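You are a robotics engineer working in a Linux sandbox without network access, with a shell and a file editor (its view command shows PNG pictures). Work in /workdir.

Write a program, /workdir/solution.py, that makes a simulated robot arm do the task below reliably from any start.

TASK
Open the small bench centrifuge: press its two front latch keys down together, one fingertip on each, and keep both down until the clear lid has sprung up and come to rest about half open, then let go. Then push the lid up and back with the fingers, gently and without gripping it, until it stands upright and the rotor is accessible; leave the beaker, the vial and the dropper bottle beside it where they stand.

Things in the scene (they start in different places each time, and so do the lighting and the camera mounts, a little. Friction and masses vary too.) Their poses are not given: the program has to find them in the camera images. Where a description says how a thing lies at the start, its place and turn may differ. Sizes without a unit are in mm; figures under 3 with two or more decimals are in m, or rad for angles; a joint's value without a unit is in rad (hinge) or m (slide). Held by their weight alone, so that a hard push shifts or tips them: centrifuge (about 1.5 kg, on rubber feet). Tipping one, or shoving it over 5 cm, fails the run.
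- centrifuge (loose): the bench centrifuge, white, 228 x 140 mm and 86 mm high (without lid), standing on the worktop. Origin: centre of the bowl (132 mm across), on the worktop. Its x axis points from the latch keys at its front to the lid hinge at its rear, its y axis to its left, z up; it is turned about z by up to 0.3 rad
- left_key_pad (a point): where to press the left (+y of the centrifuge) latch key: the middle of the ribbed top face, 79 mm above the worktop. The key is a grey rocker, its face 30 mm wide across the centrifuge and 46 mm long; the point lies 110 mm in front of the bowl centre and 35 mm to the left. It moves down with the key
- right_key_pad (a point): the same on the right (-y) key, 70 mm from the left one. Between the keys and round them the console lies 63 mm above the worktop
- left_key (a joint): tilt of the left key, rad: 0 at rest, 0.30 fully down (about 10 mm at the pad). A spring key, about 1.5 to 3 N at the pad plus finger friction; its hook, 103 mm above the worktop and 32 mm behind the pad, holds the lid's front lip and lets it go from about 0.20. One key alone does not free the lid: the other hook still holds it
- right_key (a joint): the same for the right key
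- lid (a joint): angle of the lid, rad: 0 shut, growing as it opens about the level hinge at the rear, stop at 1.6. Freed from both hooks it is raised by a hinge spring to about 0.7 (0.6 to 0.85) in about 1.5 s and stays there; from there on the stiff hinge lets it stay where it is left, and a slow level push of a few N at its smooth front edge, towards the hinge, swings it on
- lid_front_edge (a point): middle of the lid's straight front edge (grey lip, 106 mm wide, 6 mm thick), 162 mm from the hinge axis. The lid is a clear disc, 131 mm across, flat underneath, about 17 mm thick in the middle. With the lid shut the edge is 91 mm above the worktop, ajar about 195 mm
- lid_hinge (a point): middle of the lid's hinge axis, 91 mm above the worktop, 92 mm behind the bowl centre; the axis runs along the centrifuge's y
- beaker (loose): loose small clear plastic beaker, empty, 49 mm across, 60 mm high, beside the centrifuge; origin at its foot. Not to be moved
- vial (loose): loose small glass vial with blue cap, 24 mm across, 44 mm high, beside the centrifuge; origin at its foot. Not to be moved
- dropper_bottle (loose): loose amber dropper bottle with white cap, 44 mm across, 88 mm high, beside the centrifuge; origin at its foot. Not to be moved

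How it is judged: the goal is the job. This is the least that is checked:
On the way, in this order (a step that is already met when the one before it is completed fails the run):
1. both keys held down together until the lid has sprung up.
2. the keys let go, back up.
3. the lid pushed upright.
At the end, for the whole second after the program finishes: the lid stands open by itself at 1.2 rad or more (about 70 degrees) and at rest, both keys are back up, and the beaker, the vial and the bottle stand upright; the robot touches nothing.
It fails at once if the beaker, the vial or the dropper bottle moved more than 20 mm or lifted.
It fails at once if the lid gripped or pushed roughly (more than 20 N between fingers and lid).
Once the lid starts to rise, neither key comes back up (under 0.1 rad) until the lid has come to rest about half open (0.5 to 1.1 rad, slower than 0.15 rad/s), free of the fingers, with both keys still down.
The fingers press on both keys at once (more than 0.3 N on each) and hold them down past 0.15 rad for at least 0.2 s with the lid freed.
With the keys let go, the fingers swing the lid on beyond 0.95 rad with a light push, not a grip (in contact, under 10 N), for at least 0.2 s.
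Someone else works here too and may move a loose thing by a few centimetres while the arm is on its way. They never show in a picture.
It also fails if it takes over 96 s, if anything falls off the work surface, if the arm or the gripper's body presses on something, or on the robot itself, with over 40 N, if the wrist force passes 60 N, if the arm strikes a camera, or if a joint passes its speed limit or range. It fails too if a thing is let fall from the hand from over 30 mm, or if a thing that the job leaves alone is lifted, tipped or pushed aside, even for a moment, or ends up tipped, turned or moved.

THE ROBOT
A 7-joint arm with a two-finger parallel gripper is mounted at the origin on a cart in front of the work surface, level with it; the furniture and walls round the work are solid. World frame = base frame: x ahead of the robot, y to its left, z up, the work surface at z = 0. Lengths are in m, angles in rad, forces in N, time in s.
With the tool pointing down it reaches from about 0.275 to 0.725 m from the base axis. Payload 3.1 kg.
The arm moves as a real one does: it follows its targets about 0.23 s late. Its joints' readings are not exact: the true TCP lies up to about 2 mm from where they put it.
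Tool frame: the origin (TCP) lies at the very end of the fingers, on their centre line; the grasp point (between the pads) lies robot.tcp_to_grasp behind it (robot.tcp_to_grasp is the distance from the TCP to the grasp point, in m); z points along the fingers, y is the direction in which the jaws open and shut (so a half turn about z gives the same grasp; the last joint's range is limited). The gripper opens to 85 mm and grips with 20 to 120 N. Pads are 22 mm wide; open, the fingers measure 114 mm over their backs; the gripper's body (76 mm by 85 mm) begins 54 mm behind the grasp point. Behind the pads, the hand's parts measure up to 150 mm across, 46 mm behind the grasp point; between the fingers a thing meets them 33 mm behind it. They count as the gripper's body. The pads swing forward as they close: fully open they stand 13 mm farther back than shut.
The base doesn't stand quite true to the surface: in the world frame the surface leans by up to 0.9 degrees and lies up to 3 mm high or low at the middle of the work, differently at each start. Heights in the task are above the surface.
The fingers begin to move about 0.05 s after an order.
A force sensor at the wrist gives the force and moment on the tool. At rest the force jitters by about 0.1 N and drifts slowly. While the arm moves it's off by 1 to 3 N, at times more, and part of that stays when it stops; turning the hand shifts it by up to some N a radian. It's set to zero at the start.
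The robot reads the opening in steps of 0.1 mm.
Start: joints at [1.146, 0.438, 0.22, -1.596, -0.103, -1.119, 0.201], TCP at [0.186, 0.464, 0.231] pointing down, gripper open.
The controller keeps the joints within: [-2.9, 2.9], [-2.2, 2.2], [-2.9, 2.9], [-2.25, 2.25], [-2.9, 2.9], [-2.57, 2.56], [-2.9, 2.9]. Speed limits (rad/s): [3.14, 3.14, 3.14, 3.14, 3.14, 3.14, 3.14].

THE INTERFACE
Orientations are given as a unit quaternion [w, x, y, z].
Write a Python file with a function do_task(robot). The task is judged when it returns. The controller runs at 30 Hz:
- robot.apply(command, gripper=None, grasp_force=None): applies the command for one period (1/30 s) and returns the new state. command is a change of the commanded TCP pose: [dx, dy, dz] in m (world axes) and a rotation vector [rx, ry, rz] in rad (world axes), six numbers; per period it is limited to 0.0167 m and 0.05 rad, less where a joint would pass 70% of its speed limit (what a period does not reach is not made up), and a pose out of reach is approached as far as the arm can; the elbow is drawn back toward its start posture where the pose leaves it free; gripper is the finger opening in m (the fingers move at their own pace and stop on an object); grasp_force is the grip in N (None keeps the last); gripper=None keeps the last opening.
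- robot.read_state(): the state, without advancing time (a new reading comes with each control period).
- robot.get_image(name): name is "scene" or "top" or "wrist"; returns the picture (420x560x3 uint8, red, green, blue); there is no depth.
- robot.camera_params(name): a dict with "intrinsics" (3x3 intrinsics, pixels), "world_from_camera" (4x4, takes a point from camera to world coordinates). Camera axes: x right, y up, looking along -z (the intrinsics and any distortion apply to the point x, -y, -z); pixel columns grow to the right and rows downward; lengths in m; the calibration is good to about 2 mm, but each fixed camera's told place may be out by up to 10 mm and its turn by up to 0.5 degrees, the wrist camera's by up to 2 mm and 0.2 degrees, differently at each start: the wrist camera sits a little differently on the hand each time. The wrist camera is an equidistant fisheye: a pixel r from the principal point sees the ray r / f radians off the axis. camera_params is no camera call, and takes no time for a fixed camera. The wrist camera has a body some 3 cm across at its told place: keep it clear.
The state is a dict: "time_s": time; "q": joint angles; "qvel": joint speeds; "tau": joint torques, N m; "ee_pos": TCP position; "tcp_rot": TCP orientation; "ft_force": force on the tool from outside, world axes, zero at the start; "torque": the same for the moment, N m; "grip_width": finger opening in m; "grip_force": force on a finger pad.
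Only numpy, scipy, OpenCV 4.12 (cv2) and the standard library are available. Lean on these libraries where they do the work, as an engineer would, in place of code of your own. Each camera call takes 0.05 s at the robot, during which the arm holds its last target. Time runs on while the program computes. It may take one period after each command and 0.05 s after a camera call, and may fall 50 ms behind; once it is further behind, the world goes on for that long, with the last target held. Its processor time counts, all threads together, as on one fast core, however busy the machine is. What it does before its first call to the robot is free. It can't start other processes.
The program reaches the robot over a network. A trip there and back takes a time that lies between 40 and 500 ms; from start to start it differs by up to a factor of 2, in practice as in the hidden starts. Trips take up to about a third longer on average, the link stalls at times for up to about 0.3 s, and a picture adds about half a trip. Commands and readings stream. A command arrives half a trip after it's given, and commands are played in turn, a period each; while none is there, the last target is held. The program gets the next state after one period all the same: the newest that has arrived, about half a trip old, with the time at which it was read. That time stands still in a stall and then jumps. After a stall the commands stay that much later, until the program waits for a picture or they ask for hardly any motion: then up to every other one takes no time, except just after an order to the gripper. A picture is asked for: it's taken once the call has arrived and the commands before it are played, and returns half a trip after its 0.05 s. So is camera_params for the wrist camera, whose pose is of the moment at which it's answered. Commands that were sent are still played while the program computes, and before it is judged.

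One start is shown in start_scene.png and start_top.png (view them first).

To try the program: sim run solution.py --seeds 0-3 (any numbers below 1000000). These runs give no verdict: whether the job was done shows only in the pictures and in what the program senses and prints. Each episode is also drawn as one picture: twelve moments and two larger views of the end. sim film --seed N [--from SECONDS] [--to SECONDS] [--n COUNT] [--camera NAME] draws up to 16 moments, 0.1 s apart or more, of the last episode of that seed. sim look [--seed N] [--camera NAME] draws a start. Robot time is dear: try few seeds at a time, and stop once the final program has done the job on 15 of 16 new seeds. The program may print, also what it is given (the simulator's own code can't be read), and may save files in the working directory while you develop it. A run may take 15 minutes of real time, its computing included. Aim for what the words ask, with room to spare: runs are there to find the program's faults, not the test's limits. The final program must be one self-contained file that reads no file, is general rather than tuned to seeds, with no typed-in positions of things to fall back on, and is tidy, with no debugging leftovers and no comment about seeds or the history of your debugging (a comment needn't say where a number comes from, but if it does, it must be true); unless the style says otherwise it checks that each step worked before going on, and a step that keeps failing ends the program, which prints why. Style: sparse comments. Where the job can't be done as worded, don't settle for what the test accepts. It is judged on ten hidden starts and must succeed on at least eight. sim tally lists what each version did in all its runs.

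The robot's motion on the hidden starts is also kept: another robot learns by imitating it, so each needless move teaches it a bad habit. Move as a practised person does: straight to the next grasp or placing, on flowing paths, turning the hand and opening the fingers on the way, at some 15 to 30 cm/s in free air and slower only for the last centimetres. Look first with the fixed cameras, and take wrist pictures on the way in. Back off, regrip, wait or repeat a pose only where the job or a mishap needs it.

View /workdir/start_scene.png

View /workdir/start_top.png

```bash
cd /workdir; ls -la; sim --help; sim run --help; sim look --help; sim film --help; nproc; python3 -c "import cv2,scipy,numpy;print(cv2.__version__,scipy.__version__,numpy.__version__)"
```

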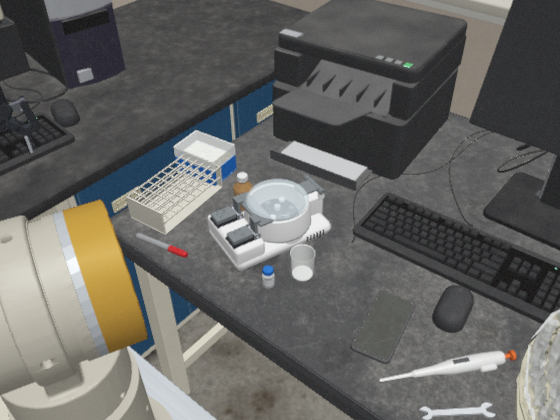

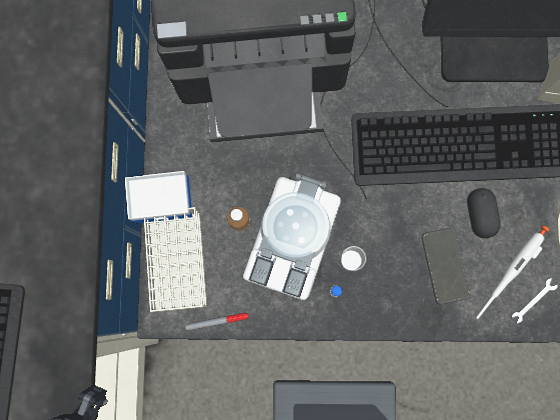

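```text
total 744
drwxr-xr-x  3 agent agent   4096 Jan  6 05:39 .
drwxr-xr-x 23 root  root    4096 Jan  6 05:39 ..
drwxr-xr-x  2 agent agent   4096 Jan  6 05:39 pics
-rw-r--r--  1 agent agent 389901 Jan  1  1970 start_scene.png
-rw-r--r--  1 agent agent 355273 Jan  1  1970 start_top.png
usage: sim [-h] {run,look,film,tally} ...

positional arguments:
  {run,look,film,tally}

options:
  -h, --help            show this help message and exit
usage: sim run [-h] [--seeds SEEDS] [--film] program

positional arguments:
  program

options:
  -h, --help     show this help message and exit
  --seeds SEEDS
  --film
usage: sim look [-h] [--seed SEED] [--camera CAMERA]

options:
  -h, --help       show this help message and exit
  --seed SEED
  --camera CAMERA
usage: sim film [-h] [--seed SEED] [--from START] [--to STOP] [--n N]
                [--camera CAMERA]

options:
  -h, --help       show this help message and exit
  --seed SEED
  --from START
  --to STOP
  --n N
  --camera CAMERA
4
4.12.0 1.16.1 2.3.5
```

```bash
cd /workdir; for s in 1 2 3 4 5 6; do sim look --seed $s --camera top; done; sim look --seed 1 --camera wrist; sim look --seed 1; ls pics
```

```text
picture: /workdir/pics/look_1.png
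picture: /workdir/pics/look_2.png
picture: /workdir/pics/look_3.png
picture: /workdir/pics/look_4.png
picture: /workdir/pics/look_5.png
picture: /workdir/pics/look_6.png
picture: /workdir/pics/look_7.png
picture: /workdir/pics/look_8.png
look_1.png
look_2.png
look_3.png
look_4.png
look_5.png
look_6.png
look_7.png
look_8.png
```

```bash
cd /workdir; python3 -c "
import cv2,numpy as np
I=[cv2.imread(f'pics/look_{i}.png') for i in range(1,9)]
print([i.shape for i in I])
cv2.imwrite('m.png',np.vstack([np.hstack(I[:3]),np.hstack(I[3:6])]))
"
```

View /workdir/m.png

View /workdir/pics/look_7.png

View /workdir/pics/look_8.png

```text
[(420, 560, 3), (420, 560, 3), (420, 560, 3), (420, 560, 3), (420, 560, 3), (420, 560, 3), (420, 560, 3), (420, 560, 3)]
```

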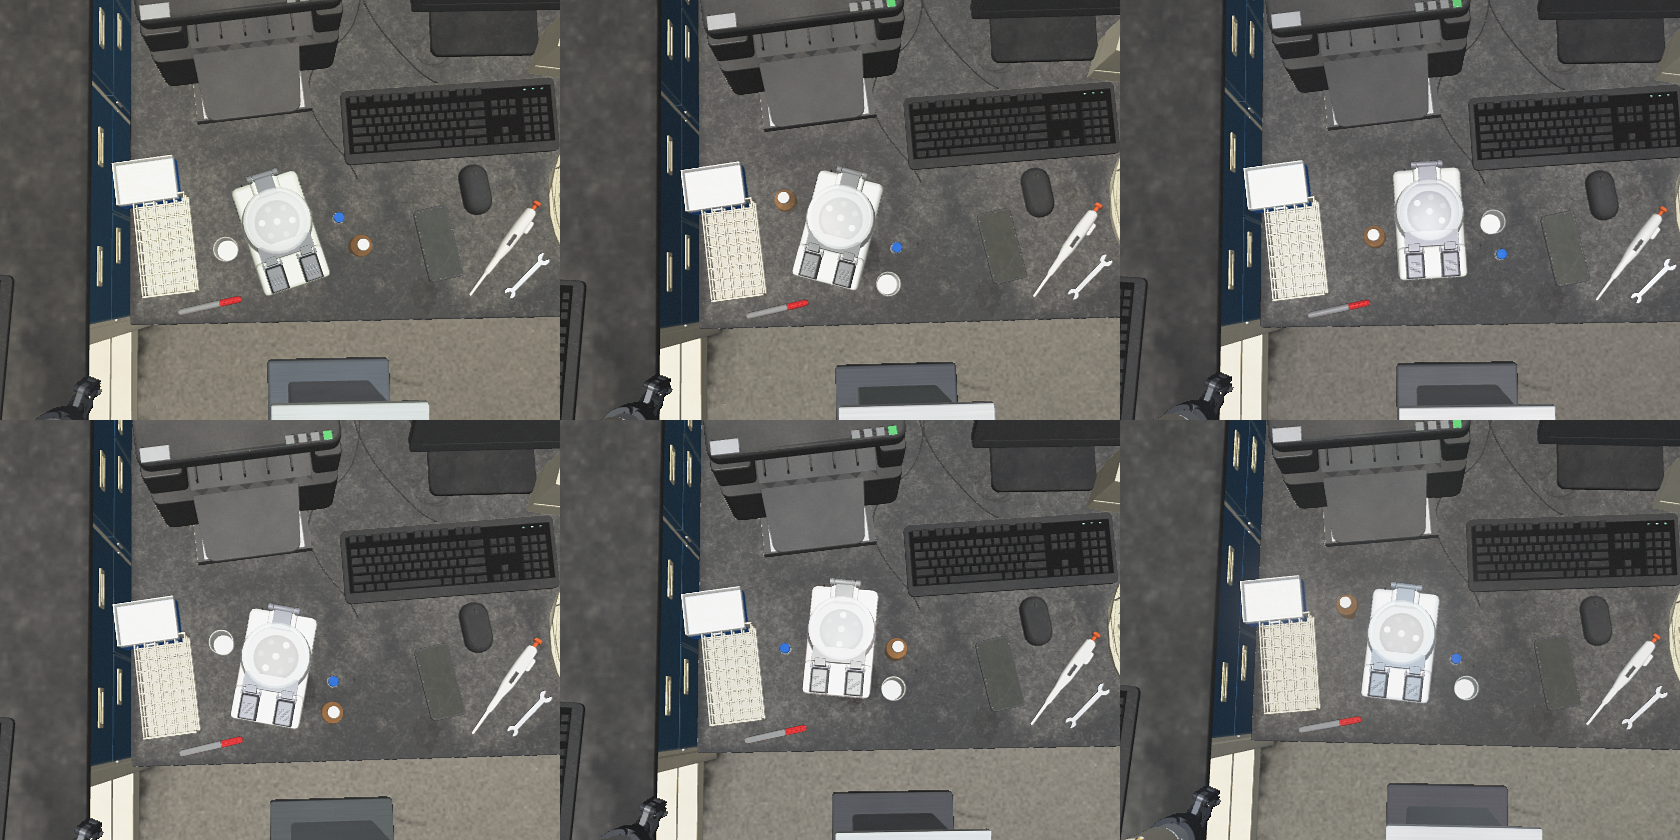

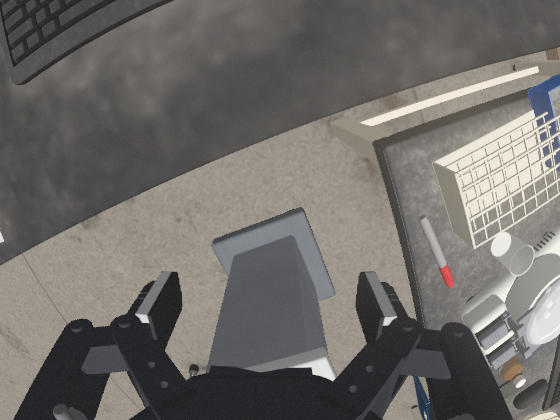

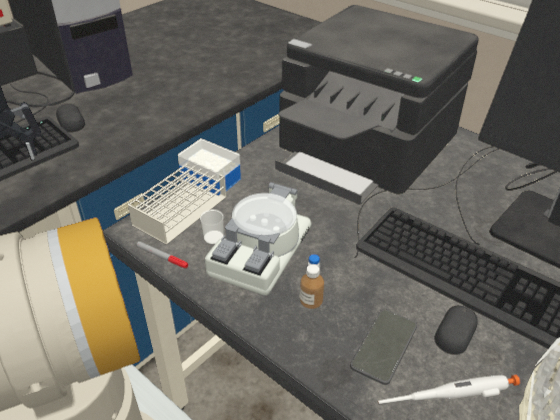

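```bash
cd /workdir; mkdir -p d; cat > probe.py <<'E'
import numpy as np, pickle, time, os
def do_task(robot):
    np.set_printoptions(precision=4,suppress=True)
    s=robot.read_state(); print(s, robot.tcp_to_grasp, [a for a in dir(robot) if a[0]!='_'])
    D={'s':s}
    for c in ('top','scene','wrist'):
        D[c]=(robot.get_image(c),robot.camera_params(c)); print(c,D[c][1], robot.read_state()['time_s'])
    pickle.dump(D,open(f'/workdir/d/p_{time.time():.3f}.pkl','wb'))
E
sim run probe.py --seeds 0-1; ls d
```

```text
seed 0: ran (2.48 s)
  peaks (forces smoothed over 0.04 s; joint_speed as a share of its limit): {'wrist_N': 0.22, 'joint_speed': 0.0}
  printed:
    {'time_s': 0.0, 'q': array([ 1.1464,  0.438 ,  0.2206, -1.5958, -0.1017, -1.1194,  0.2013]), 'qvel': array([-0.0066, -0.0021, -0.0051,  0.0004,  0.0005,  0.005 ,  0.0008]), 'tau': array([ -0.0347, -88.3703,  -3.4659,  30.2438,  -1.8462,  -0.0418,
             0.0044]), 'ee_pos': array([0.185 , 0.4644, 0.2311]), 'tcp_rot': array([-0.0005,  0.828 ,  0.5607, -0.0006]), 'ft_force': array([0., 0., 0.]), 'torque': array([-0.0021, -0.0013, -0.0031]), 'grip_force': 0.0, 'grip_width': 0.08541} 0.0187 ['MotionError', 'apply', 'camera_params', 'get_image', 'read_state', 'tcp_to_grasp']
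    top {'intrinsics': array([[672.4779,   0.    , 286.6855],
           [  0.    , 672.4779, 217.602 ],
           [  0.    ,   0.    ,   1.    ]]), 'world_from_camera': array([[-0.0002,  0.9928, -0.1202,  0.3934],
           [-1.    , -0.001 , -0.0066,  0.1357],
           [-0.0067,  0.1202,  0.9927,  1.3918],
           [ 0.    ,  0.    ,  0.    ,  1.    ]])} 0.25
    scene {'intrinsics': array([[568.3385,   0.    , 277.7135],
           [  0.    , 568.3385, 209.2115],
           [  0.    ,   0.    ,   1.    ]]), 'world_from_camera': array([[ 0.6568,  0.5026, -0.5621, -0.1291],
           [-0.7532,  0.4021, -0.5206, -0.4903],
           [-0.0356,  0.7653,  0.6427,  0.8306],
           [ 0.    ,  0.    ,  0.    ,  1.    ]])} 0.55
    wrist {'intrinsics': array([[325.1923,   0.    , 280.6193],
           [  0.    , 325.1923, 207.4054],
           [  0.    ,   0.    ,   1.    ]]), 'world_from_camera': array([[ 0.9285,  0.3503,  0.1232,  0.2223],
           [-0.3713,  0.8773,  0.3042,  0.5405],
           [-0.0015, -0.3282,  0.9446,  0.3745],
           [ 0.    ,  0.    ,  0.    ,  1.    ]])} 1.0833
seed 1: ran (3.05 s)
  peaks (forces smoothed over 0.04 s; joint_speed as a share of its limit): {'wrist_N': 0.22, 'joint_speed': 0.0}
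  printed:
    {'time_s': 0.0, 'q': array([ 1.1465,  0.438 ,  0.2207, -1.5958, -0.1017, -1.1194,  0.2013]), 'qvel': array([-0.0059, -0.001 ,  0.0011,  0.003 ,  0.0015,  0.0028,  0.0016]), 'tau': array([ -1.295 , -87.4412,  -3.5599,  30.4312,  -1.8832,  -0.0905,
             0.0044]), 'ee_pos': array([0.1849, 0.4644, 0.2311]), 'tcp_rot': array([-0.0005,  0.828 ,  0.5607, -0.0006]), 'ft_force': array([0., 0., 0.]), 'torque': array([ 0.0031, -0.0071,  0.0021]), 'grip_force': 0.0, 'grip_width': 0.08541} 0.0187 ['MotionError', 'apply', 'camera_params', 'get_image', 'read_state', 'tcp_to_grasp']
    top {'intrinsics': array([[672.4779,   0.    , 286.6855],
           [  0.    , 672.4779, 217.602 ],
           [  0.    ,   0.    ,   1.    ]]), 'world_from_camera': array([[-0.0191,  0.9963, -0.0839,  0.4051],
           [-0.9998, -0.0187,  0.0048,  0.1392],
           [ 0.0032,  0.084 ,  0.9965,  1.3829],
           [ 0.    ,  0.    ,  0.    ,  1.    ]])} 0.3333
    scene {'intrinsics': array([[568.3385,   0.    , 277.7135],
           [  0.    , 568.3385, 209.2115],
           [  0.    ,   0.    ,   1.    ]]), 'world_from_camera': array([[ 0.6663,  0.4891, -0.5629, -0.101 ],
           [-0.7456,  0.4249, -0.5134, -0.4631],
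           [-0.0119,  0.7618,  0.6477,  0.8401],
           [ 0.    ,  0.    ,  0.    ,  1.    ]])} 0.8333
    wrist {'intrinsics': array([[325.1923,   0.    , 280.6193],
           [  0.    , 325.1923, 207.4054],
           [  0.    ,   0.    ,   1.    ]]), 'world_from_camera': array([[ 0.9286,  0.3501,  0.1232,  0.2222],
           [-0.3712,  0.8773,  0.3042,  0.5406],
           [-0.0016, -0.3282,  0.9446,  0.3745],
           [ 0.    ,  0.    ,  0.    ,  1.    ]])} 1.6083
2 run
p_1799213997.596.pkl
p_1799213997.852.pkl
```

```bash
cd /workdir; cat > v1.py <<'E'
import pickle,glob,cv2,numpy as np
from scipy.spatial.transform import Rotation as R
np.set_printoptions(precision=4,suppress=True)
rows=[]
for f in sorted(glob.glob('d/p_*')):
    D=pickle.load(open(f,'rb'))
    s=D['s'];q=s['tcp_rot'];Rt=R.from_quat([*q[1:],q[0]]).as_matrix()
    T=D['wrist'][1]['world_from_camera']
    print(Rt, Rt.T@(T[:3,3]-s['ee_pos']), Rt.T@T[:3,:3])
    a=D['top'][0][150:320,200:370]; b=D['scene'][0][150:320,180:350]
    rows.append(np.hstack([cv2.resize(x,None,fx=4.5,fy=4.5,interpolation=cv2.INTER_CUBIC) for x in (a,b)]))
    K=D['top'][1]['intrinsics'];T=D['top'][1]['world_from_camera']
    for u,v in((295,225),(278,222)):
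        d=T[:3,:3]@np.array([(u-K[0,2])/K[0,0],-(v-K[1,2])/K[0,0],-1]); print(T[:3,3]+d*(0.09-T[2,3])/d[2])
cv2.imwrite('m.png',np.vstack(rows)[...,::-1])
E
python3 v1.py
```

View /workdir/m.png

```text
[[ 0.3712  0.9286 -0.0015]
 [ 0.9286 -0.3712  0.0001]
 [-0.0005 -0.0015 -1.    ]] [ 0.0845  0.0062 -0.1435] [[-0.      0.9447  0.3278]
 [ 1.     -0.      0.0001]
 [ 0.0001  0.3278 -0.9447]]
[0.4994 0.1172 0.09  ]
[0.5058 0.1499 0.09  ]
[[ 0.3713  0.9285 -0.0015]
 [ 0.9285 -0.3713  0.0001]
 [-0.0004 -0.0014 -1.    ]] [ 0.0845  0.0062 -0.1435] [[-0.      0.9447  0.3278]
 [ 1.     -0.      0.0001]
 [ 0.0001  0.3278 -0.9447]]
[0.5365 0.1282 0.09  ]
[0.5424 0.1613 0.09  ]
```

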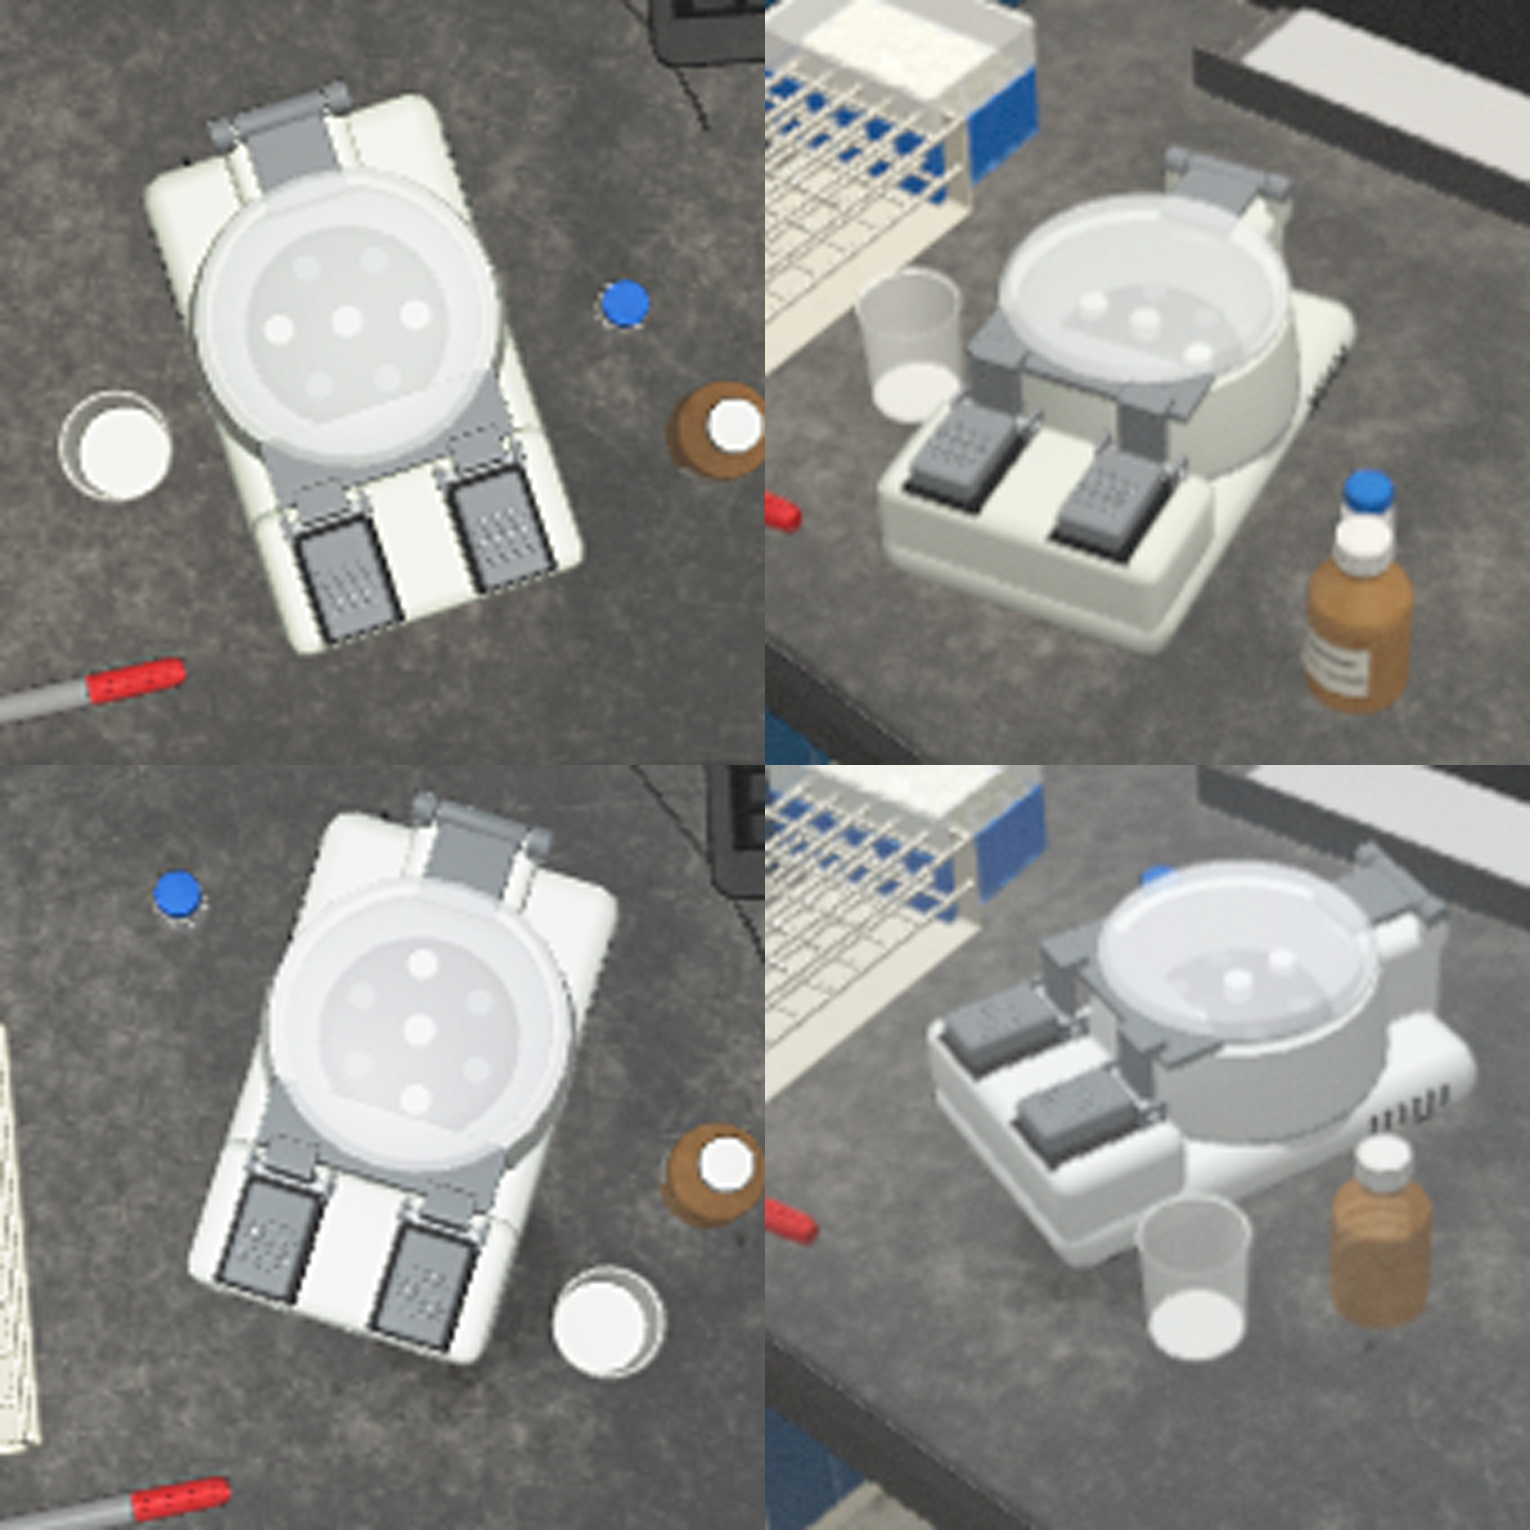

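```bash
cd /workdir; cat > geo.py <<'E'
import numpy as np, cv2
from scipy.spatial.transform import Rotation as Rot
def project(P,K,T,fish=False):
    c=(P-T[:3,3])@T[:3,:3]*[1,-1,-1]
    if fish:
        r=np.hypot(c[...,0],c[...,1])+1e-12
        n=c[...,:2]*(np.arctan2(r,c[...,2])/r)[...,None]
    else: n=c[...,:2]/c[...,2:]
    return n*[K[0,0],K[1,1]]+K[:2,2]
def rect(img,K,T,fish,c,yaw,z,xs,ys):
    X,Y=np.meshgrid(xs,ys,indexing='ij')
    P=np.stack([c[0]+X*np.cos(yaw)-Y*np.sin(yaw),c[1]+X*np.sin(yaw)+Y*np.cos(yaw),X*0+z],-1)
    uv=project(P,K,T,fish).astype('f4')
    return cv2.remap(img,uv,None,cv2.INTER_CUBIC)
def template(res):
    xs=np.arange(.11,-.15,-res);ys=np.arange(.085,-.0851,-res)
    X,Y=np.meshgrid(xs,ys,indexing='ij');Y=abs(Y)
    t=np.full(X.shape,.3,'f4')
    t[(X>-.133)&(X<.095)&(Y<.068)]=1
    t[(X>-.075)&(X<-.04)&(Y<.053)]=.6
    t[(X>.06)&(X<.098)&(Y<.017)]=.6
    t[np.hypot(X,Y)<.066]=.9
    t[(abs(X+.11)<.024)&(abs(Y-.035)<.018)]=.2
    t[(abs(X+.11)<.021)&(abs(Y-.035)<.015)]=.55
    t[(abs(X+.08)<.008)&(abs(Y-.035)<.012)]=.55
    return cv2.GaussianBlur(t,(0,0),.8),xs[0],ys[0]
def coarse(img,K,T):
    g=cv2.cvtColor(img,cv2.COLOR_RGB2GRAY).astype('f4');res=.003
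    t,x0,y0=template(res);best=(-1,)
    xs=np.arange(.35,-.35,-res);c=np.array([.5,.1])
    for yaw in np.arange(-.42,.43,.03):
        r=rect(g,K,T,False,c,yaw,.07,xs,xs)
        _,m,_,(j,i)=cv2.minMaxLoc(cv2.matchTemplate(r,t,cv2.TM_CCOEFF_NORMED))
        if m>best[0]: best=(m,c+Rot.from_euler('z',yaw).as_matrix()[:2,:2]@[xs[i]-x0,xs[j]-y0],yaw)
    return best
E
cat > v2.py <<'E'
import pickle,glob
from geo import *
o=[]
for f in sorted(glob.glob('d/p_*')):
    D=pickle.load(open(f,'rb'));img,p=D['top'];K,T=p['intrinsics'],p['world_from_camera']
    m,c,yaw=coarse(img,K,T);print(m,c,yaw)
    r=rect(img,K,T,False,c,yaw,.07,np.arange(.12,-.16,-.0004),np.arange(.1,-.1,-.0004))
    for k in range(0,700,50): cv2.line(r,(0,k),(12,k),(255,0,0))
    for k in range(0,500,50): cv2.line(r,(k,0),(k,12),(255,0,0))
    o.append(r)
cv2.imwrite('m.png',np.hstack(o)[...,::-1])
E
python3 v2.py
```

View /workdir/m.png

```text
0.8701099157333374 [0.50933415 0.15103796] 0.2999999999999993
0.8731932044029236 [0.56695522 0.13371941] -0.3000000000000001
```

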